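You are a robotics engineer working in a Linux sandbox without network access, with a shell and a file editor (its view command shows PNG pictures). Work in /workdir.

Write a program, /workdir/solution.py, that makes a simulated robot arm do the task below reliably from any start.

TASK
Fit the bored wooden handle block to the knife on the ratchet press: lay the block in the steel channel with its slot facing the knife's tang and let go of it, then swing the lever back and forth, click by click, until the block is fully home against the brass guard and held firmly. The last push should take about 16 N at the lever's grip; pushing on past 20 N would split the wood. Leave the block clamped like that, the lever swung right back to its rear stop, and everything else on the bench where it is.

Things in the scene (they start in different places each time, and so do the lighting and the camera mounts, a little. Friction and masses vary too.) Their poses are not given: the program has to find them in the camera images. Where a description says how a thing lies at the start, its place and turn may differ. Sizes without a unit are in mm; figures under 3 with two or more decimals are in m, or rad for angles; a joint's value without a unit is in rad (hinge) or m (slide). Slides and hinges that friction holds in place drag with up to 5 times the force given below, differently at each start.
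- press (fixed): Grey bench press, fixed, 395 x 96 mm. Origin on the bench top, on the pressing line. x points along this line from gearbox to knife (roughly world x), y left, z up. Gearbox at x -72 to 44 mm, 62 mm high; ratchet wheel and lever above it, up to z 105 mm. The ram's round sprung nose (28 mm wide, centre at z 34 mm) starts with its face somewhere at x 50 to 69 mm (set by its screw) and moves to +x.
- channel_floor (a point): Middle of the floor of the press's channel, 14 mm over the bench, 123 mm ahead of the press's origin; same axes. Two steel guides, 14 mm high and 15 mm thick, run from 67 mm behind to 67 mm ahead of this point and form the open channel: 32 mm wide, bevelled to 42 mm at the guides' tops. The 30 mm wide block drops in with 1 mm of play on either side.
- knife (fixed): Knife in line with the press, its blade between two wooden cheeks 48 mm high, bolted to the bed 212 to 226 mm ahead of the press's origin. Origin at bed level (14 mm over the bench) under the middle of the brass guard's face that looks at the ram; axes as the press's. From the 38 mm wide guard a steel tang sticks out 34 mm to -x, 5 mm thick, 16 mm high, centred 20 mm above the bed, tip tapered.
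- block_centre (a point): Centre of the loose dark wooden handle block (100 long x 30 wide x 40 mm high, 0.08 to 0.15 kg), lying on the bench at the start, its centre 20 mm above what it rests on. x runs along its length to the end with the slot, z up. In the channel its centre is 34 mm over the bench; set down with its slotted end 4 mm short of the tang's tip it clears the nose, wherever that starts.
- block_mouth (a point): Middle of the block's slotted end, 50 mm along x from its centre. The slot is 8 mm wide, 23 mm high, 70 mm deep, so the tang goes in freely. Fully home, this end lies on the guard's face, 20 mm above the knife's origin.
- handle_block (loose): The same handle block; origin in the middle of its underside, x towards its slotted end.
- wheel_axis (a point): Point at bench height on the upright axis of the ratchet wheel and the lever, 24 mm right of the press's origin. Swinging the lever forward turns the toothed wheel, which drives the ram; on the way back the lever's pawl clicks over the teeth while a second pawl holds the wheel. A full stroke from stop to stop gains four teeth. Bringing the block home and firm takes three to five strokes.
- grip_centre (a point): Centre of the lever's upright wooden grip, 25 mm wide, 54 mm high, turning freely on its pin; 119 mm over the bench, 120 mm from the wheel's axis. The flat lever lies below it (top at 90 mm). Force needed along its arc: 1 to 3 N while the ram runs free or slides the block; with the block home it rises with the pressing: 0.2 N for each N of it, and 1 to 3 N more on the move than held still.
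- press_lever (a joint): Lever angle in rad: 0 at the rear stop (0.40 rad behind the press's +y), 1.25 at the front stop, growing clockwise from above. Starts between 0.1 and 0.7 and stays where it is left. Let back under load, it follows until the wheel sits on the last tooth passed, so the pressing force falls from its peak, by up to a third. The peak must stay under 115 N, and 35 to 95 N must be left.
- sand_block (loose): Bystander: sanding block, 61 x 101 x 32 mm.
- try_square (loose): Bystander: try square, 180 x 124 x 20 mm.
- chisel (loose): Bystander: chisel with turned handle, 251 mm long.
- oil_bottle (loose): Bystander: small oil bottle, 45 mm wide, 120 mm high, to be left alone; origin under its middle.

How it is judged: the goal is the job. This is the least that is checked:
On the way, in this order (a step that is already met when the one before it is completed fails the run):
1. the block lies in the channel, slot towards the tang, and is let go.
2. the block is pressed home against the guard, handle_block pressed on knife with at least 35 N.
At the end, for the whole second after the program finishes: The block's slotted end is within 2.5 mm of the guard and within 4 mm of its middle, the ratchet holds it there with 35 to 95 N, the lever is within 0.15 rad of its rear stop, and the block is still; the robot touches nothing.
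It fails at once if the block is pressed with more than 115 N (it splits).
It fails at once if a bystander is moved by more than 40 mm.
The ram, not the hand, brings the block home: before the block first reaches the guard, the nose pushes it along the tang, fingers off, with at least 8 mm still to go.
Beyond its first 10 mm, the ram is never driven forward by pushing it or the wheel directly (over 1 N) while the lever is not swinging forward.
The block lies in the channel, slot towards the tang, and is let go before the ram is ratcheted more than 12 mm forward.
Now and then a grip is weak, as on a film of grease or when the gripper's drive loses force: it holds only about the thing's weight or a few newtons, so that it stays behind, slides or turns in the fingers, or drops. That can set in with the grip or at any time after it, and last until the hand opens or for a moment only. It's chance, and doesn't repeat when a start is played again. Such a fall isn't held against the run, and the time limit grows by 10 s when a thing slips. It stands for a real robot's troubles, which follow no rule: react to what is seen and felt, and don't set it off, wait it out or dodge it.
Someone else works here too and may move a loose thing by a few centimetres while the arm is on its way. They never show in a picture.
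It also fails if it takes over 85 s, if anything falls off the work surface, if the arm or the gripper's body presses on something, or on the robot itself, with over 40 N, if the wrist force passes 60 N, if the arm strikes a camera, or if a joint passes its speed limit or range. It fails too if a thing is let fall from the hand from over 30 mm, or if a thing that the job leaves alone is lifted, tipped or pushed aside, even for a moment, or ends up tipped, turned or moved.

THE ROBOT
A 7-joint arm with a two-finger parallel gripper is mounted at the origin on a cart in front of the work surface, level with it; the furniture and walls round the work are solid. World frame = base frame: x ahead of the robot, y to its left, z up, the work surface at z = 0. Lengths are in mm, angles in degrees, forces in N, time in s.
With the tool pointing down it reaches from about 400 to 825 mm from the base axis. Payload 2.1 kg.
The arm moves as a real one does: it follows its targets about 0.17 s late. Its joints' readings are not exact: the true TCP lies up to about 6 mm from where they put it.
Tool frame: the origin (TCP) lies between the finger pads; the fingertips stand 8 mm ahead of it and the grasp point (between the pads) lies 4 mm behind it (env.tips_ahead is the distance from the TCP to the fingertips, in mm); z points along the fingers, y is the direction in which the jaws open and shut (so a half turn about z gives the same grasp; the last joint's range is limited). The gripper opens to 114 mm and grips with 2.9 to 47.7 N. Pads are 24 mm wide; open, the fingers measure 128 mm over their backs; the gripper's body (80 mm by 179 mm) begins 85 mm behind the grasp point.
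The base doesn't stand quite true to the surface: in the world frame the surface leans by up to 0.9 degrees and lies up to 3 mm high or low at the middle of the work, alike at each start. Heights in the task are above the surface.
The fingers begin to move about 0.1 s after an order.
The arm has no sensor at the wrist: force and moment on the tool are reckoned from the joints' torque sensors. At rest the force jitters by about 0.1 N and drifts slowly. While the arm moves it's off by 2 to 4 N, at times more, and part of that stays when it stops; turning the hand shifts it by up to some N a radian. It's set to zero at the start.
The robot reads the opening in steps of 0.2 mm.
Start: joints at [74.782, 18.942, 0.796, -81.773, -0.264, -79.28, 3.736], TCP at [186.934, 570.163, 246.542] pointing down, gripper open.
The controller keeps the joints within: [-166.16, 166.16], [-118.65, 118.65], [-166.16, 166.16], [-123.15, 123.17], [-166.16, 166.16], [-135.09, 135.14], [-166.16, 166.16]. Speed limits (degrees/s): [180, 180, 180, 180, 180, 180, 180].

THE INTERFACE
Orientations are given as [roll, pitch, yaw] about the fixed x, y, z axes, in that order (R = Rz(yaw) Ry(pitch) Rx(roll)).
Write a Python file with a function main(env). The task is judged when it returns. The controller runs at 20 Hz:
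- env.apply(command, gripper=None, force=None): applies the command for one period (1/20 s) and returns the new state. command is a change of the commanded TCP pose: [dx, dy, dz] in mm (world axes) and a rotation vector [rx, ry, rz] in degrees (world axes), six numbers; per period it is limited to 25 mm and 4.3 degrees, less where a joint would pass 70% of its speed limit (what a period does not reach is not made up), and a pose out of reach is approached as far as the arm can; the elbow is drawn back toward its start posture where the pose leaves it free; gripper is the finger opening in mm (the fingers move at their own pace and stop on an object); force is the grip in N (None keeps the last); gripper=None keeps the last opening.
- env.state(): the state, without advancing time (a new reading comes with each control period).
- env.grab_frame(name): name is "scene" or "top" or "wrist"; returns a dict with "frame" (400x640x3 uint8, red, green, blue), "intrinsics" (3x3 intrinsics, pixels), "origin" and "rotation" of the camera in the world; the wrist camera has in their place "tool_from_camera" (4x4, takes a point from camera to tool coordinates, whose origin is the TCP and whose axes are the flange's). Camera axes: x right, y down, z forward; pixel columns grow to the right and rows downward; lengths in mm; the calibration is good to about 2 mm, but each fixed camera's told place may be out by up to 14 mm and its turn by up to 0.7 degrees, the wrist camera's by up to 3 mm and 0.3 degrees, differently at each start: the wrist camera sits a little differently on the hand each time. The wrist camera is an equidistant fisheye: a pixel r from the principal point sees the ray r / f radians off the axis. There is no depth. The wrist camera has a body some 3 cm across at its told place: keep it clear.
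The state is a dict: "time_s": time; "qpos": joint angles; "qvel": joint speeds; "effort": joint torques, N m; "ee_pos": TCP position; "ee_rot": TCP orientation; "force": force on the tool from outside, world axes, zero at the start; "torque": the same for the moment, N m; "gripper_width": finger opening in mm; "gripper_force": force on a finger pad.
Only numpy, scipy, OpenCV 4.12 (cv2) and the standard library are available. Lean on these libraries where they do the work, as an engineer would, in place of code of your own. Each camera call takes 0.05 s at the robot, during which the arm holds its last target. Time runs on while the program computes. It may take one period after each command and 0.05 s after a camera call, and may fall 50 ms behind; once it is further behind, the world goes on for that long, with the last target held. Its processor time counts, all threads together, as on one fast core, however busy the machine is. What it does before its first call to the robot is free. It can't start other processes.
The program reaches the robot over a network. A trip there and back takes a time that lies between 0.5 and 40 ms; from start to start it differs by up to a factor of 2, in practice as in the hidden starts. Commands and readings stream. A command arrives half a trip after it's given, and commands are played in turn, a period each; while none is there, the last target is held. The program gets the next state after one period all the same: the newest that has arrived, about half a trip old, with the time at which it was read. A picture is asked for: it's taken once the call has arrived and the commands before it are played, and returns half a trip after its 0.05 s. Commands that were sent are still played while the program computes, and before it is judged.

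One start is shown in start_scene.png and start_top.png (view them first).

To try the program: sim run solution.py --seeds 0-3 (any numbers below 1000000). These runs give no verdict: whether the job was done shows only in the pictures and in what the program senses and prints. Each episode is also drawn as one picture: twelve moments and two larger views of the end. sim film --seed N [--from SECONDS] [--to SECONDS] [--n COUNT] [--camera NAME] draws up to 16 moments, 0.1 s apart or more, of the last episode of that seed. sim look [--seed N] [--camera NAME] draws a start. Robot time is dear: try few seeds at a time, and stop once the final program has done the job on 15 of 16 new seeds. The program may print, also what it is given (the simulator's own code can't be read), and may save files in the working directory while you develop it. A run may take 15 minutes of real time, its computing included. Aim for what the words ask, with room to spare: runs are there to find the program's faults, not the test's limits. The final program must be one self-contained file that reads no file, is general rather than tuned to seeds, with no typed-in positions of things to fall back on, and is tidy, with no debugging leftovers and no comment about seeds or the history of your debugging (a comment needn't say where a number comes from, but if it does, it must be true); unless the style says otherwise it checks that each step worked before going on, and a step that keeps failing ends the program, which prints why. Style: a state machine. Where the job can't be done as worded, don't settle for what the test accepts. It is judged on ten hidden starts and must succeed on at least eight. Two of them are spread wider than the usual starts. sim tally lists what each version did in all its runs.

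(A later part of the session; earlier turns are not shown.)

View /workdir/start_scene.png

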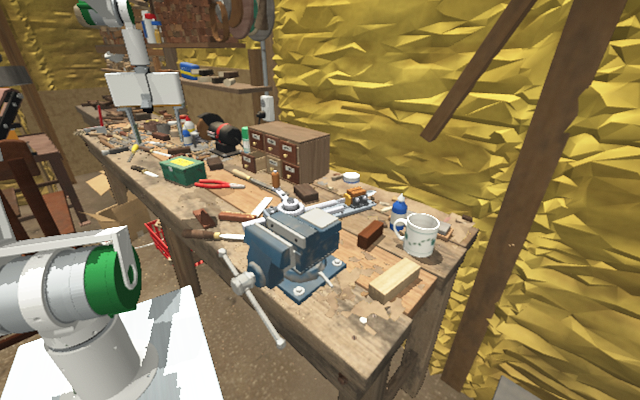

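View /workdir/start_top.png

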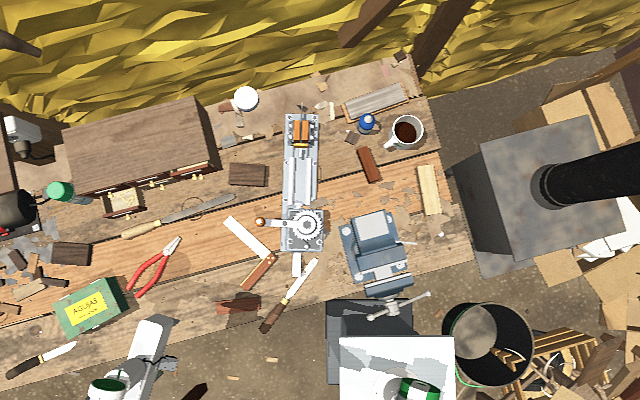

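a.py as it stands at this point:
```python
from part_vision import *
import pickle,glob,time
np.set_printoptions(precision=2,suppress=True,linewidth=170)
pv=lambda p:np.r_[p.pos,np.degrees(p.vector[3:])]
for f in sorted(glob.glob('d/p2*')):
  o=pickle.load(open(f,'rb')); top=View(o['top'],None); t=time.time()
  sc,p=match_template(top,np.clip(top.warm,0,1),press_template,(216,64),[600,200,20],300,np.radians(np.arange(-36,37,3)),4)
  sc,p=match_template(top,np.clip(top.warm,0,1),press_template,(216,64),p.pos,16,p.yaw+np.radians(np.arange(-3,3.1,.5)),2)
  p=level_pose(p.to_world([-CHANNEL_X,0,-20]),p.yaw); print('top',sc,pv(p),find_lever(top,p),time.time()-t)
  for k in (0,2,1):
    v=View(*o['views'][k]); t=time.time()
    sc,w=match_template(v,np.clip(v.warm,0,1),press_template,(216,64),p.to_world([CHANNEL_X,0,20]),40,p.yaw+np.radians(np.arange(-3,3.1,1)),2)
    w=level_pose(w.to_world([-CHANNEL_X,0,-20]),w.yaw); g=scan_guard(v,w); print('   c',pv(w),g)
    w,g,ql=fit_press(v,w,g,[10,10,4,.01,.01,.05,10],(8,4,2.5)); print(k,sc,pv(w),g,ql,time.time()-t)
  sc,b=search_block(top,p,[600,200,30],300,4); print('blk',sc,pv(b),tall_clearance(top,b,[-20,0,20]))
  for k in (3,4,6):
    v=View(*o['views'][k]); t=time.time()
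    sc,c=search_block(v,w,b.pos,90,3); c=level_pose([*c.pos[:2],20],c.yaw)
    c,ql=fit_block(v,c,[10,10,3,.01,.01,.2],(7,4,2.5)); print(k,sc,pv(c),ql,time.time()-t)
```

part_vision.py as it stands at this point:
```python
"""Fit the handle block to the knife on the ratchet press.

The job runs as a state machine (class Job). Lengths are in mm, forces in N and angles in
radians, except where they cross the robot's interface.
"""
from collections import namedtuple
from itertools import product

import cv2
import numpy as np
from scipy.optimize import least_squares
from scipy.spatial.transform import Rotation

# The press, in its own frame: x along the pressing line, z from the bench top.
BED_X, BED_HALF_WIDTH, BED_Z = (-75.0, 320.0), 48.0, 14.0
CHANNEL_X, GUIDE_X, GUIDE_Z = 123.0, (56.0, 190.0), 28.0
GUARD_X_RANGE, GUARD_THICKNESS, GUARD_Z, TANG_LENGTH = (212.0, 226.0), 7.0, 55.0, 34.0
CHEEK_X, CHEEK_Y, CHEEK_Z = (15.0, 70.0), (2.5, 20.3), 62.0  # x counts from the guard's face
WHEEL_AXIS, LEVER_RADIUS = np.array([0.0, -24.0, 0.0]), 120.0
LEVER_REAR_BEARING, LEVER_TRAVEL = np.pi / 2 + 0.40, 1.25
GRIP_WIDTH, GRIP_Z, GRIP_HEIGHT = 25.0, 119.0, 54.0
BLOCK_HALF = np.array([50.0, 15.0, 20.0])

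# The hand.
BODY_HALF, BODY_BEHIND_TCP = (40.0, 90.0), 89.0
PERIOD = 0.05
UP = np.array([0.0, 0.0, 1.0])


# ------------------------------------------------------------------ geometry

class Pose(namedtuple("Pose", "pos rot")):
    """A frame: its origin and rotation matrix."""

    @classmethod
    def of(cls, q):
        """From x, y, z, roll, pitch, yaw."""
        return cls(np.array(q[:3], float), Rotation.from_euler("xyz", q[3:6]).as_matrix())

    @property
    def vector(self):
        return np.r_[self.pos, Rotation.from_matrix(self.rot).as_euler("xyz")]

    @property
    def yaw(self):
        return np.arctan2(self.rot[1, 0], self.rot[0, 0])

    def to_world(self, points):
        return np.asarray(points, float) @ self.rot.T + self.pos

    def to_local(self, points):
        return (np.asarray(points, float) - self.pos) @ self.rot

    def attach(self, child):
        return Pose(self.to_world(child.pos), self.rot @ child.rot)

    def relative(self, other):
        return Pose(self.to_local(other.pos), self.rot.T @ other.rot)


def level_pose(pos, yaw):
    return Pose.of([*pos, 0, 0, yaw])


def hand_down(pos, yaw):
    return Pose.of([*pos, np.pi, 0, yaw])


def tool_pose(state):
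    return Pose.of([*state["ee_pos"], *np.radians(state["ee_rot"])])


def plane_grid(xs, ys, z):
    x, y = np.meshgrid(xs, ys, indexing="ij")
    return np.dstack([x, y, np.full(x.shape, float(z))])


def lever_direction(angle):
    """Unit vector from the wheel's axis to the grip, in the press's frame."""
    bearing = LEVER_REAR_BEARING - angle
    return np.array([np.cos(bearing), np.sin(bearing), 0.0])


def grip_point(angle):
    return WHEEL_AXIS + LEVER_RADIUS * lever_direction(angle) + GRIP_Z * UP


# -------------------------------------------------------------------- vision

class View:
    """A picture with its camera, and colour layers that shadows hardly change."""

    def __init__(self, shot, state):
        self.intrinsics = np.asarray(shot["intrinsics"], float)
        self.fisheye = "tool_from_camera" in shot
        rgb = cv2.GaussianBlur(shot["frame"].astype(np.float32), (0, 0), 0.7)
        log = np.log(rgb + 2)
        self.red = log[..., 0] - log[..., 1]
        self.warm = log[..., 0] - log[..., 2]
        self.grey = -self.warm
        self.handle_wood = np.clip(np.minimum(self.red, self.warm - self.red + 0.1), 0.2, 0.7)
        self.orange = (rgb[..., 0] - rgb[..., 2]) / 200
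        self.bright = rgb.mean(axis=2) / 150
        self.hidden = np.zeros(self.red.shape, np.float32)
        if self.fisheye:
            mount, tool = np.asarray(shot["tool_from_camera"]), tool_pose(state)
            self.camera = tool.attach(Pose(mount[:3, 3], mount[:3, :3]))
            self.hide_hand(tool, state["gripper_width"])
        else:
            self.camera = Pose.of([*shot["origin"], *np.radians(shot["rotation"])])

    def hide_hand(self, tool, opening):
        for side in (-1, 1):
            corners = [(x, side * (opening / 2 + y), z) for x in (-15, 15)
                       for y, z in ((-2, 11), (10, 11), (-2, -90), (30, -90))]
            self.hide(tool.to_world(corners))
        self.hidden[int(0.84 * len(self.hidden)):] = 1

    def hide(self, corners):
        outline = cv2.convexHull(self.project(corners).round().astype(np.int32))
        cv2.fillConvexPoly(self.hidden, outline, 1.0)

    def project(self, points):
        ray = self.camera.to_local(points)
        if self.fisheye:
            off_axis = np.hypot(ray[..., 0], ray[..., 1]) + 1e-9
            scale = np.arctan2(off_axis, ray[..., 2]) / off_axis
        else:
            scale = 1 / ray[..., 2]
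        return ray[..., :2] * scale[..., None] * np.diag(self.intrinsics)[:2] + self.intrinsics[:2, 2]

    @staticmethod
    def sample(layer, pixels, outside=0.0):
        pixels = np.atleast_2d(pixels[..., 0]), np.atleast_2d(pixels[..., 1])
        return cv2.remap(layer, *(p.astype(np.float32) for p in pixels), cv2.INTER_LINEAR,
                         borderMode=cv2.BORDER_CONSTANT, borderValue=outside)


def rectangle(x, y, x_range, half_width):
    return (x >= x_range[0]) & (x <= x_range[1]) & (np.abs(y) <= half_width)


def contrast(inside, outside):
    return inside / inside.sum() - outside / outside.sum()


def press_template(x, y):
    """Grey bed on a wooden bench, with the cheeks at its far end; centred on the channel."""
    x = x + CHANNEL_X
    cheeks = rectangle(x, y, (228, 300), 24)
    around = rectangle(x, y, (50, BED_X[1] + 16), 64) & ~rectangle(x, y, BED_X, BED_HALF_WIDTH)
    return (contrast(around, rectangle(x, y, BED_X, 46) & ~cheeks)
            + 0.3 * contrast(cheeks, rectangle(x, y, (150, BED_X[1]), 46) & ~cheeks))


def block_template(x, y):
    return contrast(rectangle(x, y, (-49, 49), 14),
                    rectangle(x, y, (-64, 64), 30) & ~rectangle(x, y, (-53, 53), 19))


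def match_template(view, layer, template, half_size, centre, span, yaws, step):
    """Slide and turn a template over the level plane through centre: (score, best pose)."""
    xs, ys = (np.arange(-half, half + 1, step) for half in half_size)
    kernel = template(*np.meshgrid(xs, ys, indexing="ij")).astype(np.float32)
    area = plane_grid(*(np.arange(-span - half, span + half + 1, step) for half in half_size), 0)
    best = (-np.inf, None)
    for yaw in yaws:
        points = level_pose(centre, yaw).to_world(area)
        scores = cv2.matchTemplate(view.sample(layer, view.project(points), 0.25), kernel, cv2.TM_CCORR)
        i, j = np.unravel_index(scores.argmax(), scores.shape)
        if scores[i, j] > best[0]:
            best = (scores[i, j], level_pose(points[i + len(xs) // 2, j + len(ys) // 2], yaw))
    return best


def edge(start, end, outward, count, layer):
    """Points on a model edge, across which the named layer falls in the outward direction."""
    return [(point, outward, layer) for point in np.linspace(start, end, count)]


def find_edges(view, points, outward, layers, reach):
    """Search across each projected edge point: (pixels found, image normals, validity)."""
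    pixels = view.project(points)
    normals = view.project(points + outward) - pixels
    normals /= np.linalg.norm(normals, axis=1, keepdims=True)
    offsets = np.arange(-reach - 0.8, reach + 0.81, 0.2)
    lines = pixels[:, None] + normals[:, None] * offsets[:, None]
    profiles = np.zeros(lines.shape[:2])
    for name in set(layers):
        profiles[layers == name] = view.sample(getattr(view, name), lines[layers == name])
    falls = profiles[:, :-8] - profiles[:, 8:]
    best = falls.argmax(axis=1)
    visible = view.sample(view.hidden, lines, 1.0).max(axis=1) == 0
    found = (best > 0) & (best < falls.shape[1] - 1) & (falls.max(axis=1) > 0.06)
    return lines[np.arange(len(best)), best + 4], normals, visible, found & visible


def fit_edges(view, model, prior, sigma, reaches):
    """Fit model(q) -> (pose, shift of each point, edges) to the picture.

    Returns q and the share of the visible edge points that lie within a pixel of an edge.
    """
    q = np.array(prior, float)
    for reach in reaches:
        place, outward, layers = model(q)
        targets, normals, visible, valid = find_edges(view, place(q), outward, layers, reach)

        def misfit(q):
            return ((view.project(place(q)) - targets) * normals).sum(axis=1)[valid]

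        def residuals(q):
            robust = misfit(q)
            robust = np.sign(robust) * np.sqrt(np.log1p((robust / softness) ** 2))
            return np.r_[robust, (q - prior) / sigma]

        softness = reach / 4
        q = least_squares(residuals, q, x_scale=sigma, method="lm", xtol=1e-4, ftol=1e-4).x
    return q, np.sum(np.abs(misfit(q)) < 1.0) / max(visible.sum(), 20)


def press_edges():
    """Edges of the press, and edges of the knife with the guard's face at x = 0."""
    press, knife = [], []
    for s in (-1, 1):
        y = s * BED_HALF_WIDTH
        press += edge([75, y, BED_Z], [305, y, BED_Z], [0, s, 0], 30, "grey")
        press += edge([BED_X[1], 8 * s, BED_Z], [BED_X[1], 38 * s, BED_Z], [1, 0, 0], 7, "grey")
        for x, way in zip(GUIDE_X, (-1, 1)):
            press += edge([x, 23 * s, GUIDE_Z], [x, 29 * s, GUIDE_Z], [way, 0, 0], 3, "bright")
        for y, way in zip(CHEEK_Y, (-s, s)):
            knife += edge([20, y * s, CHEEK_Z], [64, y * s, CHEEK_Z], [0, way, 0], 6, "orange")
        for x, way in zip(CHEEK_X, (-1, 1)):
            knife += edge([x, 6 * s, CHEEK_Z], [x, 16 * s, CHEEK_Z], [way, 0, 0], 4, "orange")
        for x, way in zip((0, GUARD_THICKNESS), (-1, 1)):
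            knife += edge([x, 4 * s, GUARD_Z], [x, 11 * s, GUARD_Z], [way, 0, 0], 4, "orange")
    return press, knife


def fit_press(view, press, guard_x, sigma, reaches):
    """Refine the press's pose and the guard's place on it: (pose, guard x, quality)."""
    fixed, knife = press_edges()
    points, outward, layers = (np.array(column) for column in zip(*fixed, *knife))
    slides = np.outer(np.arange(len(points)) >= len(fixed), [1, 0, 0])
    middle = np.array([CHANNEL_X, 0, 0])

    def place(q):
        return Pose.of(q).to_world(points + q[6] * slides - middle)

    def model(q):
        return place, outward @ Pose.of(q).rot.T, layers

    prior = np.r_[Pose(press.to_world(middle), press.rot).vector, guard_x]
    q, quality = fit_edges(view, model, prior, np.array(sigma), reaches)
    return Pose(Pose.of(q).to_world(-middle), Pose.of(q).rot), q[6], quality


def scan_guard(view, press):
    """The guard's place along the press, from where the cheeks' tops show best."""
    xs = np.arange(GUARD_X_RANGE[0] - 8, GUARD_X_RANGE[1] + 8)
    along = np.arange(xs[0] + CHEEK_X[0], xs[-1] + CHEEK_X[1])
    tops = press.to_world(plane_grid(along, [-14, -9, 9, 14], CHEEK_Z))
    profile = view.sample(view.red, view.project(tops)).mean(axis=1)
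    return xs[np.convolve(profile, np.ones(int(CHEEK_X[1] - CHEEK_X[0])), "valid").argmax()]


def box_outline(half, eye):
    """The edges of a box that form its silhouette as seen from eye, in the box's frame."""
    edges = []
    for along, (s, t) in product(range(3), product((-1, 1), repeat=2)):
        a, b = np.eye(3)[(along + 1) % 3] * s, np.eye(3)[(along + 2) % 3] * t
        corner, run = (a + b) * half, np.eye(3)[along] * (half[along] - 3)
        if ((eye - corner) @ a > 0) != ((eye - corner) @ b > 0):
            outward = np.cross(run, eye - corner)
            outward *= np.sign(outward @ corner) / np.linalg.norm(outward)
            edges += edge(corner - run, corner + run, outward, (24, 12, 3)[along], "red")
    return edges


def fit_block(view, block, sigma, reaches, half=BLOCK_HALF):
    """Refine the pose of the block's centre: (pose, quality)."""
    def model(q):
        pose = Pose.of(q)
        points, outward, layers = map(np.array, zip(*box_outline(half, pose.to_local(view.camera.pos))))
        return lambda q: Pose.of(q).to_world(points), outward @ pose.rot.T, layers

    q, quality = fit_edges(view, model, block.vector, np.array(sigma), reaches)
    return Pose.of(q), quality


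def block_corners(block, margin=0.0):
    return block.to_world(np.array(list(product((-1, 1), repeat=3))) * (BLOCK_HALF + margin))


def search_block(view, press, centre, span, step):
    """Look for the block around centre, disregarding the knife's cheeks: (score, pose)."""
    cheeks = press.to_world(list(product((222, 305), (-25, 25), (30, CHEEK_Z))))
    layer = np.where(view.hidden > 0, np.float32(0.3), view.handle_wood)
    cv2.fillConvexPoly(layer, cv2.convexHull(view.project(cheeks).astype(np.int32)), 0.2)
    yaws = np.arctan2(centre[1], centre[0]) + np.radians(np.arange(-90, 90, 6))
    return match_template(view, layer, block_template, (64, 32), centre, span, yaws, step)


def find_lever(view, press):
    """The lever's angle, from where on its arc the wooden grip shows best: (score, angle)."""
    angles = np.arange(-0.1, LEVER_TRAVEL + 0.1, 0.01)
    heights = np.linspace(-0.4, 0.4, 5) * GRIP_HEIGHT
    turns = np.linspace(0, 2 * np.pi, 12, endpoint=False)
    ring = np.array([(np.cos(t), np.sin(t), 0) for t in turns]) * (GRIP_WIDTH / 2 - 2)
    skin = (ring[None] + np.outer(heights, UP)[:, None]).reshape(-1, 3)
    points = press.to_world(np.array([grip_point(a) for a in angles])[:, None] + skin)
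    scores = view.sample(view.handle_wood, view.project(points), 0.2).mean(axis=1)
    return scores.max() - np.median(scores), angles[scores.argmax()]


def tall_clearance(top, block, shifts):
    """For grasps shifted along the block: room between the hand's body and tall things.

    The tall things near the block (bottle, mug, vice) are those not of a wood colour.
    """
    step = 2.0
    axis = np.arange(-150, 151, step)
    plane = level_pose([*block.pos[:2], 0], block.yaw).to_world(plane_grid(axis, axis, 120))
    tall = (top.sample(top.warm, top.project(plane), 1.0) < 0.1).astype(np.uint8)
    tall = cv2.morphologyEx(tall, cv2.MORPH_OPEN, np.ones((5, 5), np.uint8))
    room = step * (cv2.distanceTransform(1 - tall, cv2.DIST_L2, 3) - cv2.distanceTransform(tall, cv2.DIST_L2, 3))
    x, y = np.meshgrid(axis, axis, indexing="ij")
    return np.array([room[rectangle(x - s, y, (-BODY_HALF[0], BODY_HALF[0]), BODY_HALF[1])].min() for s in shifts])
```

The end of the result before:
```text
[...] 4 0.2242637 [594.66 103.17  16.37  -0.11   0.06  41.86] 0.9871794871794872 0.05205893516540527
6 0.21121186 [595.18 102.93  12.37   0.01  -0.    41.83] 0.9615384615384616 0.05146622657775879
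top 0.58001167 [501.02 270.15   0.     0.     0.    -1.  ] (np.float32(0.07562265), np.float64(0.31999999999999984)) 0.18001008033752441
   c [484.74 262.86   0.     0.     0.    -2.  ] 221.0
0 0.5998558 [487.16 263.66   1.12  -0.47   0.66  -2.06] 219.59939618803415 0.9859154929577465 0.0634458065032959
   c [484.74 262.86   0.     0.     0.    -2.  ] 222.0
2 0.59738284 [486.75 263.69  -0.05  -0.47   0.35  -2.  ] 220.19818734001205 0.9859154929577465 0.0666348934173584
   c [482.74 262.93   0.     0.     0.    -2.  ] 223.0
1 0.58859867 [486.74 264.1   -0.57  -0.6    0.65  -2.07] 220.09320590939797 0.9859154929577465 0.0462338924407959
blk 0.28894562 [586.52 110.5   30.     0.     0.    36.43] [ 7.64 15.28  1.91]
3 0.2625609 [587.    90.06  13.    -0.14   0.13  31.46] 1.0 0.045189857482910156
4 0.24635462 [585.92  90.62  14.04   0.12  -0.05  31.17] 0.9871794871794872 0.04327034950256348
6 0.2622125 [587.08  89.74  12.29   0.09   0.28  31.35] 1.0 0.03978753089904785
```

```bash
cd /workdir; python3 - <<'E'
s=open('part_vision.py').read()
a=s.index('def find_edges'); b=s.index('def fit_edges')
s=s[:a]+'''def find_edges(view, points, outward, kinds, reach):
    """Search across each projected edge point: (pixels found, normals, visible, found)."""
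    pixels = view.project(points)
    normals = view.project(points + outward) - pixels
    normals /= np.linalg.norm(normals, axis=1, keepdims=True)
    offsets = np.arange(-reach - 0.8, reach + 0.81, 0.2)
    lines = pixels[:, None] + normals[:, None] * offsets[:, None]
    colours = view.sample(view.rgb, lines) + 2
    weights = np.array([EDGE_KINDS[kind] for kind in kinds])
    first, second = (np.einsum("ijk,ik->ij", colours, weights[:, i]) for i in (0, 1))
    is_ratio = np.isin(kinds, RATIO_KINDS)[:, None]

    def falls(profiles):
        return profiles[:, :-8] - profiles[:, 8:]

    rough = falls(np.where(is_ratio, np.log(first / np.maximum(second, 1)), (first - second) / 150))
    best = rough.argmax(axis=1)
    visible = view.sample(view.hidden, lines, 1.0).max(axis=1) == 0
    found = visible & (best > 0) & (best < rough.shape[1] - 1) & (rough.max(axis=1) > 0.06)

    # A ratio ignores shadows but pulls an edge towards its darker side; a difference that
    # is zero for the colour outside does neither.
    rows = np.arange(len(best))
    outside = np.minimum(best + 14, len(offsets) - 1)
    balance = (first / np.maximum(second, 1))[rows, outside][:, None]
    fine = falls(first - np.where(is_ratio, balance, 1) * second)
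    fine[np.abs(np.arange(fine.shape[1]) - best[:, None]) > 6] = -np.inf
    return lines[rows, fine.argmax(axis=1) + 4], normals, visible, found


'''+s[b:]
s=s.replace('''        rgb = cv2.GaussianBlur(shot["frame"].astype(np.float32), (0, 0), 0.7)
        log = np.log(rgb + 2)''','''        self.rgb = cv2.GaussianBlur(shot["frame"].astype(np.float32), (0, 0), 0.7)
        log = np.log(self.rgb + 2)''')
s=s.replace('''        self.grey = -self.warm
''','').replace('''        self.orange = (rgb[..., 0] - rgb[..., 2]) / 200
        self.bright = rgb.mean(axis=2) / 150
''','')
s=s.replace('''UP = np.array([0.0, 0.0, 1.0])
''','''UP = np.array([0.0, 0.0, 1.0])

# Kinds of edge: two mixes of red, green and blue whose ratio or difference falls across it.
EDGE_KINDS = {"red": ((1, 0, 0), (0, 1, 0)), "grey": ((0, 0, 1), (1, 0, 0)),
              "orange": ((1, 0, 0), (0, 0, 1)), "bright": ((0, 1, 0), (0, 0, 0))}
RATIO_KINDS = ("red", "grey")
''')
s=s.replace('count, layer):\n    """Points on a model edge, across which the named layer falls in the outward direction."""\n    return [(point, outward, layer)','count, kind):\n    """Points on a model edge, with the direction that leads off the thing."""\n    return [(point, outward, kind)')
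s=s.replace('outward, layers','outward, kinds').replace('.rot.T, layers','.rot.T, kinds')
s=s.replace('"""Fit model(q) -> (pose, shift of each point, edges) to the picture.\n\n    Returns','"""Fit a model to the picture, searching the given numbers of pixels in turn.\n\n    model(q) gives a function that places the edge points, their outward directions and\n    their kinds. Returns')
open('part_vision.py','w').write(s)
E
python3 a.py | grep -v '  c'
cat > part_job.py <<'E'

# ----------------------------------------------------------------------- arm

class Arm:
    """Smooth and guarded moves of the tool, on top of the robot's stream of increments."""

    def __init__(self, env):
        self.env = env
        self.state = env.state()
        self.target = tool_pose(self.state)

    @property
    def pose(self):
        return tool_pose(self.state)

    @property
    def force(self):
        return np.asarray(self.state["force"])

    @property
    def opening(self):
        return self.state["gripper_width"]

    def step(self, target=None, **gripper):
        target = target or self.target
        turn = Rotation.from_matrix(target.rot @ self.target.rot.T).as_rotvec(degrees=True)
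        self.state = self.env.apply(np.r_[target.pos - self.target.pos, turn], **gripper)
        self.target = target

    def wait(self, seconds):
        """Hold still; returns the mean force over the later half of the time."""
        forces = []
        for _ in range(round(seconds / PERIOD)):
            self.step()
            forces.append(self.force)
        return np.mean(forces[len(forces) // 2:], axis=0)

    def move(self, goal, speed=300.0, stop=None):
        """Move straight to goal at the given top speed. False if stop() cut the move short."""
        start = self.target
        turn = Rotation.from_matrix(goal.rot @ start.rot.T).as_rotvec()
        duration = max(np.linalg.norm(goal.pos - start.pos) / speed, np.linalg.norm(turn) / 1.1, 0.1)
        for share in ramp(duration):
            self.step(Pose(start.pos + share * (goal.pos - start.pos),
                           Rotation.from_rotvec(share * turn).as_matrix() @ start.rot))
            if stop and stop():
                return False
        return True

    def shift(self, offset, speed=300.0, stop=None):
        return self.move(Pose(self.target.pos + offset, self.target.rot), speed, stop)

    def feel(self, offset, speed, limit):
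        """Shift until something resists with limit newtons. True if it did."""
        way, rest = offset / np.linalg.norm(offset), self.force

        def resisted():
            return (rest - self.force) @ way > limit

        touched = not self.shift(offset, speed, resisted)
        for _ in range(5):
            if not touched:
                self.step()
                touched = resisted()
        if touched:
            self.shift(way * min((self.pose.pos - self.target.pos) @ way, 0))
        return touched

    def rise_to(self, z):
        if z > self.target.pos[2]:
            self.shift((z - self.target.pos[2]) * UP, 200)

    def set_fingers(self, opening, force=None):
        """Order an opening without waiting for it."""
        self.step(gripper=opening, force=force)

    def await_fingers(self):
        self.wait(0.2)
        for _ in range(40):
            before = self.opening
            self.wait(0.1)
            if abs(self.opening - before) < 0.3:
                break
        return self.opening

    def sync(self):
        """Take the settled reading as the target: at power-up the two lie some mm apart."""
        self.wait(0.7)
        self.target = self.pose

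    def look(self, camera="wrist", settle=0.35):
        if settle:
            self.wait(settle)
        shot = self.env.grab_frame(camera)
        self.state = self.env.state()
        return View(shot, self.state)


def ramp(duration, easing=0.35):
    """Share of the way done after each period: steady speed with eased ends."""
    easing = min(easing, 1.5 * duration)
    count = int(np.ceil((duration + easing) / PERIOD))
    times = (np.arange(count) + 0.5) * PERIOD
    speeds = np.sin(np.pi / 2 * np.minimum(np.minimum(times, count * PERIOD - times) / easing, 1)) ** 2
    return np.cumsum(speeds) / speeds.sum()


# ----------------------------------------------------------------------- job

class Failure(Exception):
    """A step that cannot be done."""


class Job:
    """Each state is a method that does one step, checks it and returns the next state."""

    TRAVEL_Z = 180.0  # of the TCP: the fingertips clear the bottle, the vice and the lever
    GRASP_ABOVE_CENTRE = 8.0
    BLOCK_OPENING, BLOCK_GRIP = 58.0, 35.0
    CARRY_Z = 76.0  # of the block's centre: its underside clears nose, tang and guard
    TANG_GAP, PROBE_DEPTH = 4.0, 6.0
    LEVER_OPENING, LEVER_GRIP = 60.0, 40.0

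    def __init__(self, env):
        self.arm = Arm(env)
        self.setbacks = {}
        self.top = self.top_offset = None
        self.press = self.guard_x = None
        self.block = self.held = None  # in the world; in the tool's frame
        self.slot_confirmed = False
        self.lever_angle = 0.4

    def run(self):
        state = self.survey
        try:
            while state:
                print(f"{self.arm.state['time_s']:5.1f} s  {state.__name__}")
                state = state()
            print("Done: the block is clamped home and the lever is at its rear stop.")
        except Failure as failure:
            print(f"Giving up: {failure}.")
            self.let_go(self.LEVER_OPENING)

    def retry(self, state, reason, limit=3):
        self.setbacks[reason] = self.setbacks.get(reason, 0) + 1
        if self.setbacks[reason] > limit:
            raise Failure(reason)
        print(f"         setback: {reason}")
        return state

    # Helpers.

    def hand_over_press(self, x, y, z, turn=0.0):
        return hand_down(self.press.to_world([x, y, z]), self.press.yaw + turn)

    def hand_for_block(self, x, y, z, turn=0.0):
        """The hand's pose that puts the held block's centre at this place on the press."""
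        block = self.press.attach(level_pose([x, y, z], turn))
        rot = block.rot @ self.held.rot.T
        return Pose(block.pos - rot @ self.held.pos, rot)

    @property
    def seat(self):
        """Where the block's centre is laid in the channel."""
        x = self.guard_x - TANG_LENGTH - self.TANG_GAP - BLOCK_HALF[0]
        return np.array([x, 0.0, BED_Z + BLOCK_HALF[2]])

    def gap_to_guard(self, block):
        return self.guard_x - self.press.to_local(block.to_world([BLOCK_HALF[0], 0, 0]))[0]

    def bench_z(self, point):
        return point[2] - self.press.to_local(point)[2]

    def let_go(self, opening):
        self.arm.set_fingers(opening, self.BLOCK_GRIP)
        self.arm.await_fingers()

    def block_lost(self):
        return self.arm.opening < 2 * BLOCK_HALF[1] - 5

    def track_press(self, view):
        """Register the press afresh from nearby, so that the arm's own errors drop out."""
        press, _, quality = fit_press(view, self.press, self.guard_x, [2, 2, 1, 0.003, 0.003, 0.005, 0.02], (5, 2.5))
        if quality > 0.6:
            self.press = press
        return quality > 0.6

    def see_held_block(self, view):
        """Update the block's pose in the hand. False if it is not seen there."""
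        tool, sigma = self.arm.pose, [6, 3, 4, 0.005, 0.1, 0.02]
        for pitch in (0, -0.3, 0.3):
            guess = tool.attach(self.held).attach(Pose.of([0, 0, 0, 0, pitch, 0]))
            block, quality = fit_block(view, guess, sigma, (14, 6, 2.5))
            dbg('held', pitch, quality, tool.relative(block))
            if quality > 0.7:
                self.block, self.held = block, tool.relative(block)
                return True
        return False

    def see_lying_block(self, view, span):
        """Find the block near where it was last known. False if it is not there."""
        centre = [*self.block.pos[:2], self.block.pos[2] + 10]
        score, found = search_block(view, self.press, centre, span, 3)
        if score < 0.1:
            return False
        yaw = found.yaw + np.pi * round((self.block.yaw - found.yaw) / np.pi)
        pos = np.array([*found.pos[:2], self.bench_z(found.pos) + BLOCK_HALF[2]])
        if abs(self.press.to_local(pos)[1]) > BED_HALF_WIDTH + BLOCK_HALF[0]:
            guesses, sigma = [level_pose(pos, yaw)], [10, 10, 1, 0.01, 0.01, 0.2]
        else:
            guesses = [Pose.of([*pos + rise * UP, 0, pitch, yaw]) for rise, pitch in
                       ((0, 0), (BED_Z, 0), (GUIDE_Z, 0), (GUIDE_Z, 0.3), (GUIDE_Z, -0.3))]
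            sigma = [10, 10, 3, 0.05, 0.05, 0.2]
        block, quality = max((fit_block(view, guess, sigma, (8, 4, 2.5)) for guess in guesses), key=lambda fit: fit[1])
        dbg('lying', score, quality, self.press.relative(block))
        if quality > 0.55:
            self.block = block
        return quality > 0.55

    def hand_over_block(self, z, shift=0.0):
        return hand_down([*self.block.to_world([shift, 0, 0])[:2], z], self.block.yaw)

    # States: finding things.

    def survey(self):
        """Roughly place press and block with the overhead camera."""
        top = self.top = self.arm.look("top", settle=0)
        ahead = np.array([600.0, 0.0, 20.0])  # the middle of the arm's reach
        warm, size = np.clip(top.warm, 0, 1), (216, 64)
        _, channel = match_template(top, warm, press_template, size, ahead, 500, np.radians(np.arange(-36, 37, 4)), 6)
        score, channel = match_template(top, warm, press_template, size, channel.pos, 16,
                                        channel.yaw + np.radians(np.arange(-3, 3.1, 1)), 2)
        self.press = level_pose(channel.to_world([-CHANNEL_X, 0, -ahead[2]]), channel.yaw)
        block_score, self.block = search_block(top, self.press, self.press.to_world([CHANNEL_X, 0, 30]), 330, 5)
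        dbg('survey', score, block_score, self.press, self.block)
        if score < 0.35 or block_score < 0.12:
            return self.retry(self.survey, "press or block not seen from above")
        self.top_offset = -channel.pos
        return self.measure_press

    def measure_press(self):
        """Fit the press and the knife in the wrist camera's picture."""
        self.arm.move(self.hand_over_press(CHANNEL_X, 0, 225), 400)
        self.arm.sync()
        view = self.arm.look(settle=0)
        _, channel = match_template(view, np.clip(view.warm, 0, 1), press_template, (216, 64),
                                    self.press.to_world([CHANNEL_X, 0, 20]), 44,
                                    self.press.yaw + np.radians(np.arange(-3, 3.1, 1.5)), 2)
        press = level_pose(channel.to_world([-CHANNEL_X, 0, -20]), channel.yaw)
        self.press, self.guard_x, quality = fit_press(view, press, scan_guard(view, press),
                                                      [10, 10, 4, 0.01, 0.01, 0.05, 10], (9, 4, 2.5))
        dbg('press', quality, self.guard_x, self.press)
        if quality < 0.7 or not GUARD_X_RANGE[0] - 3 < self.guard_x < GUARD_X_RANGE[1] + 3:
            return self.retry(self.measure_press, "the press does not fit its picture")
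        self.top_offset = (self.top_offset + self.press.to_world([CHANNEL_X, 0, 0])) * [1, 1, 0]
        self.top.camera = Pose(self.top.camera.pos + self.top_offset, self.top.camera.rot)
        self.block = Pose(self.block.pos + self.top_offset, self.block.rot)
        return self.find_block

    def find_block(self):
        """Look for the block from above its last known place."""
        self.arm.set_fingers(114)
        self.arm.rise_to(self.TRAVEL_Z)
        self.arm.move(self.hand_over_block(self.TRAVEL_Z, -15))
        view = self.arm.look()
        if self.see_lying_block(view, 75) or self.see_lying_block(view, 180):
            return self.grasp_block
        return self.retry(self.find_block, "the block is not where it was")

    # States: bringing the block to the channel.

    def grasp_block(self):
        arm = self.arm
        shifts = np.arange(-20.0, 21.0, 4.0)
        shift = 0.0
        if abs(self.press.to_local(self.block.pos)[1]) > BED_HALF_WIDTH:
            room = tall_clearance(self.top, self.block, shifts)
            shift = shifts[np.argmax(np.minimum(room, 12) - 0.1 * np.abs(shifts))]
            dbg('room', room, shift)
        arm.set_fingers(self.BLOCK_OPENING, self.BLOCK_GRIP)
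        arm.move(self.hand_over_block(arm.target.pos[2], shift))
        arm.move(self.hand_over_block(self.block.pos[2] + 60, shift), 200)
        planned = self.block
        if not self.see_lying_block(arm.look(), 45):
            return self.retry(self.find_block, "the block is not below the hand")
        if np.linalg.norm((self.block.pos - planned.pos)[:2]) > 8:
            arm.rise_to(self.block.pos[2] + 120)
            return self.retry(self.grasp_block, "the block has been moved")
        arm.move(self.hand_over_block(arm.target.pos[2], shift))
        if arm.feel((self.block.pos[2] + self.GRASP_ABOVE_CENTRE - arm.target.pos[2]) * UP, 60, 8):
            return self.retry(self.find_block, "the hand met something on its way down")
        arm.set_fingers(0, self.BLOCK_GRIP)
        width = arm.await_fingers()
        dbg('width', width)
        if abs(width - 2 * BLOCK_HALF[1]) > 3:
            self.let_go(self.BLOCK_OPENING)
            return self.retry(self.find_block, "the fingers did not close on the block's sides")
        self.held = arm.pose.relative(self.block)
        return self.lift_block

    def dropped(self):
        self.block = self.arm.pose.attach(self.held)
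        self.block = level_pose([*self.block.pos[:2], self.bench_z(self.block.pos) + BLOCK_HALF[2]], self.block.yaw)
        self.slot_confirmed = False
        self.let_go(self.BLOCK_OPENING)
        return self.retry(self.find_block, "the block slipped from the fingers")

    def lift_block(self):
        """Lift the block a little and see that it came along, level."""
        arm, lying = self.arm, self.block
        on_bench = self.press.to_local(lying.pos)[2] < BLOCK_HALF[2] + 6
        arm.shift((20 if on_bench else self.CARRY_Z - self.press.to_local(lying.pos)[2]) * UP, 100, self.block_lost)
        view = arm.look(settle=0.25)
        if self.block_lost():
            return self.dropped()
        grasped = self.held
        if self.see_held_block(view) and self.held.pos[2] - grasped.pos[2] < 6:
            return self.carry_block
        self.block = lying
        arm.feel(-(arm.pose.attach(grasped).pos[2] - lying.pos[2]) * UP, 30, 5)
        self.let_go(self.BLOCK_OPENING)
        return self.retry(self.find_block, "the block slid in the fingers")

    def carry_block(self):
        """Carry the block low over the bench to the press's side, then over the channel."""
        arm, x = self.arm, self.seat[0]
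        y = self.press.to_local(self.block.pos)[1]
        goals = [self.hand_for_block(x, 0, self.CARRY_Z)]
        if abs(y) > 100:
            goals.insert(0, self.hand_for_block(x, np.sign(y) * 85, 55))
        else:
            goals.insert(0, Pose(arm.target.pos + (goals[0].pos[2] - arm.target.pos[2]) * UP, arm.target.rot))
        for goal in goals:
            if not arm.move(goal, 220, self.block_lost):
                return self.dropped()
        return self.align_block

    def align_block(self):
        """Line the block up with its seat, both seen in one picture."""
        for _ in range(4):
            view = self.arm.look()
            if self.block_lost():
                return self.dropped()
            if not self.see_held_block(view):
                return self.retry(self.align_block, "the block is not seen in the hand")
            view.hide(block_corners(self.block, 2))
            if not self.track_press(view):
                return self.retry(self.align_block, "the press is not seen below the block")
            goal = self.hand_for_block(self.seat[0], 0, self.CARRY_Z)
            error = self.press.relative(self.block).vector - [self.seat[0], 0, self.CARRY_Z, 0, 0, 0]
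            dbg('align', error[:3], np.degrees(error[3:]), self.press)
            self.arm.move(self.arm.target.attach(self.arm.pose.relative(goal)), 60)
            if np.all(np.abs(error) < [2, 1.5, 5, 0.1, 0.06, 0.02]):
                return self.lower_block
        return self.retry(self.align_block, "the block does not come into line", 1)

    def lower_block(self):
        arm, down = self.arm, -self.press.rot[:, 2]
        arm.wait(0.2)
        drop = self.CARRY_Z - self.seat[2]
        touched = arm.feel(down * (drop - 5), 35, 7) or arm.feel(down * 9, 12, 4)
        height = self.press.to_local(arm.pose.attach(self.held).pos)[2] - self.seat[2]
        dbg('lower', touched, height)
        if height > 5 and not self.block_lost():
            arm.move(self.hand_for_block(self.seat[0], 0, self.CARRY_Z), 80)
            return self.retry(self.align_block, "the block caught on its way into the channel")
        if self.block_lost() or self.slot_confirmed:
            return self.release_block
        return self.probe_slot

    def probe_slot(self):
        """Slide the block a little over the tang's tip and back: only the slotted end can."""
        arm, along = self.arm, self.press.rot[:, 0]
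        arm.shift(UP * 0.8)
        arm.wait(0.2)
        seated = arm.target
        blocked = arm.feel(along * (self.TANG_GAP + self.PROBE_DEPTH), 20, 9)
        seen = self.see_held_block(arm.look(settle=0.1))
        depth = TANG_LENGTH - self.gap_to_guard(self.block)
        dbg('probe', blocked, seen, depth)
        arm.move(seated, 40)
        self.slot_confirmed = seen and depth > self.PROBE_DEPTH / 2
        if blocked and not self.slot_confirmed:
            return self.retry(self.turn_block, "the tang does not enter the block", 2)
        return self.release_block

    def turn_block(self):
        """Lay the block across the guides and take it up again the other way round."""
        arm = self.arm
        arm.move(self.hand_for_block(self.seat[0], 0, self.CARRY_Z), 80)
        arm.move(self.hand_for_block(CHANNEL_X, 0, self.CARRY_Z, np.pi / 2))
        arm.wait(0.3)
        arm.feel((GUIDE_Z + BLOCK_HALF[2] - 3 - self.CARRY_Z) * UP, 25, 5)
        self.block = arm.pose.attach(self.held).attach(level_pose([0, 0, 0], np.pi))
        self.let_go(self.BLOCK_OPENING)
        arm.rise_to(self.TRAVEL_Z)
        arm.move(self.hand_over_press(CHANNEL_X, 0, self.TRAVEL_Z))
        return self.find_block

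    def release_block(self):
        """Let go, and see that the block lies flat in the channel."""
        arm = self.arm
        arm.wait(0.15)
        self.let_go(self.BLOCK_OPENING)
        arm.set_fingers(90)
        arm.move(Pose(arm.target.pos + 60 * UP, arm.target.rot), 200)
        view = arm.look()
        self.block = self.press.attach(level_pose(self.seat, 0))
        block, quality = fit_block(view, self.block, [10, 4, 4, 0.01, 0.05, 0.05], (12, 5, 2.5))
        view.hide(block_corners(block, 2))
        self.track_press(view)
        error = self.press.relative(block).vector - [*self.seat, 0, 0, 0]
        dbg('seat', quality, error[:3], np.degrees(error[3:]))
        if quality < 0.6 or np.any(np.abs(error) > [14, 3, 5, 0.1, 0.08, 0.04]):
            return self.retry(self.find_block, "the block does not lie in the channel")
        self.block = block
        if not self.slot_confirmed:
            return self.retry(self.grasp_block, "the slot could not be tried on the tang")
        return self.grasp_lever

    # States: working the lever.

    def hand_at_lever(self, angle, z):
        """The jaws open along the grip's path at mid stroke; the hand keeps that turn."""
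        return self.hand_over_press(*grip_point(angle)[:2], z, LEVER_REAR_BEARING - LEVER_TRAVEL / 2)

    def grasp_lever(self):
        arm = self.arm
        arm.set_fingers(114)
        arm.rise_to(self.TRAVEL_Z)
        arm.move(self.hand_at_lever(self.lever_angle, self.TRAVEL_Z))
        score, self.lever_angle = find_lever(arm.look(), self.press)
        dbg('lever', score, self.lever_angle)
        if score < 0.1:
            return self.retry(self.grasp_lever, "the lever's grip is not seen")
        arm.set_fingers(self.LEVER_OPENING, self.LEVER_GRIP)
        arm.move(self.hand_at_lever(self.lever_angle, self.TRAVEL_Z))
        arm.await_fingers()
        if arm.feel((GRIP_Z + 2 - self.TRAVEL_Z) * UP, 80, 8):
            return self.retry(self.grasp_lever, "the hand met something above the lever")
        self.rest = arm.wait(0.3)
        arm.set_fingers(0, self.LEVER_GRIP)
        width = arm.await_fingers()
        dbg('width', width, arm.force - self.rest)
        if abs(width - GRIP_WIDTH) > 3:
            return self.retry(self.grasp_lever, "the fingers did not close on the lever's grip")
        return self.pump

    def pump(self):
        arm = self.arm
        def swing(goal, speed, limit):
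            a0 = self.lever_angle
            for sh in ramp(abs(goal - a0) * 120 / speed):
                self.lever_angle = a = a0 + sh * (goal - a0)
                arm.step(self.hand_at_lever(a, GRIP_Z + 2))
                d = self.press.rot @ lever_direction(a); t = np.cross(d, UP)
                f = -(arm.force - self.rest) @ t * np.sign(goal - a0)
                LOG.append(('lever', a, self.press, self.rest, arm.state))
                if f > limit or abs((arm.force - self.rest) @ d) > 25:
                    break
            else:
                f = None
            for _ in range(10):
                arm.step(); LOG.append(('lever', a, self.press, self.rest, arm.state))
            arm.look(settle=0)
            return f
        for i in range(7):
            swing(0.03, 100, 14)
            if swing(1.21, 70, 16) is not None: break
        swing(0.03, 100, 14)
        swing(-0.06, 15, 9)
        swing(0.02, 30, 9)
        self.let_go(60)
        arm.rise_to(self.TRAVEL_Z)
        arm.look()


def main(env):
    Job(env).run()
E
cat > dev_tail.py <<'E'

import pickle, time, traceback
LOG=[]
def dbg(*a):
    np.set_printoptions(precision=2,suppress=True,linewidth=200)
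    def f(x):
        if isinstance(x,Pose): return np.r_[x.pos,np.degrees(x.vector[3:])]
        if isinstance(x,(float,np.floating)): return round(float(x),3)
        return x
    print('           .',*map(f,a))
class Rec:
    def __init__(s,e): s.e=e; s.states=[]; s.frames=[]
    def state(s): return s.e.state()
    def apply(s,c,**k):
        r=s.e.apply(c,**k); s.states.append((r,np.array(c),k)); return r
    def grab_frame(s,n):
        f=s.e.grab_frame(n); s.frames.append((n,f,s.e.state())); return f
_main=main
def main(env):
    r=Rec(env)
    try: _main(r)
    except Exception: print(traceback.format_exc())
    L=[tuple(x.vector if isinstance(x,Pose) else x for x in l) for l in LOG]
    pickle.dump(dict(states=r.states,frames=r.frames,log=L),open('d/r_%d.pkl'%(time.time()*1000),'wb'))
E
cat part_vision.py part_job.py dev_tail.py > dev.py; sim run dev.py --seeds 0
```

```text
top 0.6444511 [453.1  287.23  -0.     0.     0.     5.  ] (np.float32(0.18585551), np.float64(0.34999999999999976)) 0.19139504432678223
0 0.59359485 [465.29 269.35  -1.64  -0.14   0.48   4.3 ] 216.39053135283655 1.0 0.055657148361206055
2 0.6123722 [465.1  269.3   -1.6   -0.12   0.41   4.33] 216.3843550812876 0.9929577464788732 0.05803871154785156
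1 0.571622 [455.89 268.65  -3.06  -0.11   0.32   4.31] 226.03759062828055 0.9206349206349206 0.05160880088806152
blk 0.29472336 [608.85  84.89  30.     0.     0.    18.43] [15.28 -5.73 -9.3 ]
3 0.174332 [613.58  61.89  13.43  -0.79   0.24  14.91] 0.8589743589743589 0.04598212242126465
4 0.18695316 [614.85  63.91  17.76   0.05   0.02  15.1 ] 0.8846153846153846 0.04801821708679199
6 0.16853419 [613.07  63.11  11.9   -0.04   0.32  14.95] 0.8589743589743589 0.04583573341369629
top 0.55037403 [447.65 260.11   0.     0.     0.     3.  ] (np.float32(0.061518252), np.float64(0.3899999999999998)) 0.1931440830230713
0 0.5801157 [451.1  271.75  -0.6    0.15   0.53   1.79] 217.28448649530299 0.9577464788732394 0.0639505386352539
2 0.58655256 [450.89 271.9   -1.61   0.14   0.34   1.75] 217.61903131679327 0.9507042253521126 0.05710434913635254
1 0.5680299 [442.72 271.5   -2.57  -0.12   0.12   1.72] 225.9504941556103 0.8428571428571429 0.05775022506713867
blk 0.2902385 [611.38  74.91  30.     0.     0.    42.43] [-9.55 -9.55 -9.55]
3 0.21698326 [595.51 104.3   16.87   0.52  -0.16  41.91] 0.9358974358974359 0.05226325988769531
4 0.2242637 [595.54 104.05  19.4    0.     0.06  42.  ] 0.9743589743589743 0.045455217361450195
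6 0.21121186 [595.57 103.21  15.94  -0.05  -0.11  41.8 ] 1.0 0.04428696632385254
top 0.58001167 [501.02 270.15   0.     0.     0.    -1.  ] (np.float32(0.07562265), np.float64(0.31999999999999984)) 0.1698923110961914
0 0.5998558 [487.02 263.76  -2.12  -0.39   0.31  -2.07] 220.35188622106298 0.9929577464788732 0.052883148193359375
2 0.59738284 [486.58 263.86  -2.73  -0.34   0.14  -2.04] 220.73426157164877 0.9859154929577465 0.05439043045043945
1 0.58859867 [486.68 264.03  -2.82  -0.47   0.39  -2.04] 220.47465085067205 0.9859154929577465 0.0605616569519043
blk 0.28894562 [586.52 110.5   30.     0.     0.    36.43] [ 7.64 15.28  1.91]
3 0.2625609 [587.25  90.63  15.1   -0.15   0.11  31.38] 0.9615384615384616 0.051274776458740234
4 0.24635462 [586.92  91.4   16.83   0.06  -0.06  31.35] 1.0 0.05189943313598633
6 0.2622125 [587.06  90.11  14.41   0.12   0.34  31.32] 0.9871794871794872 0.0759742259979248
seed 0: ran (52.64 s, 0.17 s of it while the program computed)
  peaks (forces smoothed over 0.04 s; joint_speed as a share of its limit): {'wrist_N': 36.24, 'joint_speed': 0.27}
  printed:
      0.0 s  survey
               . survey 0.563 0.264 [482.74 265.12   0.     0.     0.    -9.  ] [632.49 129.94  30.     0.     0.   -25.86]
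      0.1 s  measure_press
               . press 0.972 223.61 [474.2  260.86  -1.09  -0.12   0.26  -9.02]
      2.6 s  find_block
               . lying 0.215 0.949 [ 167.7  -105.85   18.84   -0.09    0.03  -13.59]
      3.9 s  grasp_block
               . room [-42.02 -40.94 -39.86 -38.2  -38.2  -37.12 -36.04 -34.38 -33.3  -32.47 -32.22] 16.0
               . lying 0.208 0.936 [ 168.19 -106.49   20.22    0.2    -0.14  -13.63]
               . width 29.784
      7.8 s  lift_block
               . held 0 0.958 [-15.42   0.3    6.84 179.9   -0.11   0.32]
      8.6 s  carry_block
     10.0 s  align_block
               . held 0 1.0 [-15.51   0.2    6.96 179.92  -0.35   0.33]
               . align [-1.76 -0.78  0.91] [-0.02  0.25 -0.12] [475.33 260.07  -2.15  -0.08   0.24  -9.01]
     10.6 s  lower_block
               . lower True 1.429
     13.5 s  probe_slot
               . held 0 0.88 [-15.66   0.31   7.08 179.86   0.46   0.36]
               . probe False True 6.269
     16.0 s  release_block
               . seat 1.0 [-1.78  0.01  0.95] [-0.11  0.25 -0.1 ]
     17.9 s  grasp_lever
               . lever 0.118 0.63
               . width 24.276 [-0.6  -0.43 -1.52]
     23.7 s  pump
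    Done: the block is clamped home and the lever is at its rear stop.
seed 0 drawn, picture: /workdir/pics/film_7_0.png
1 run
```

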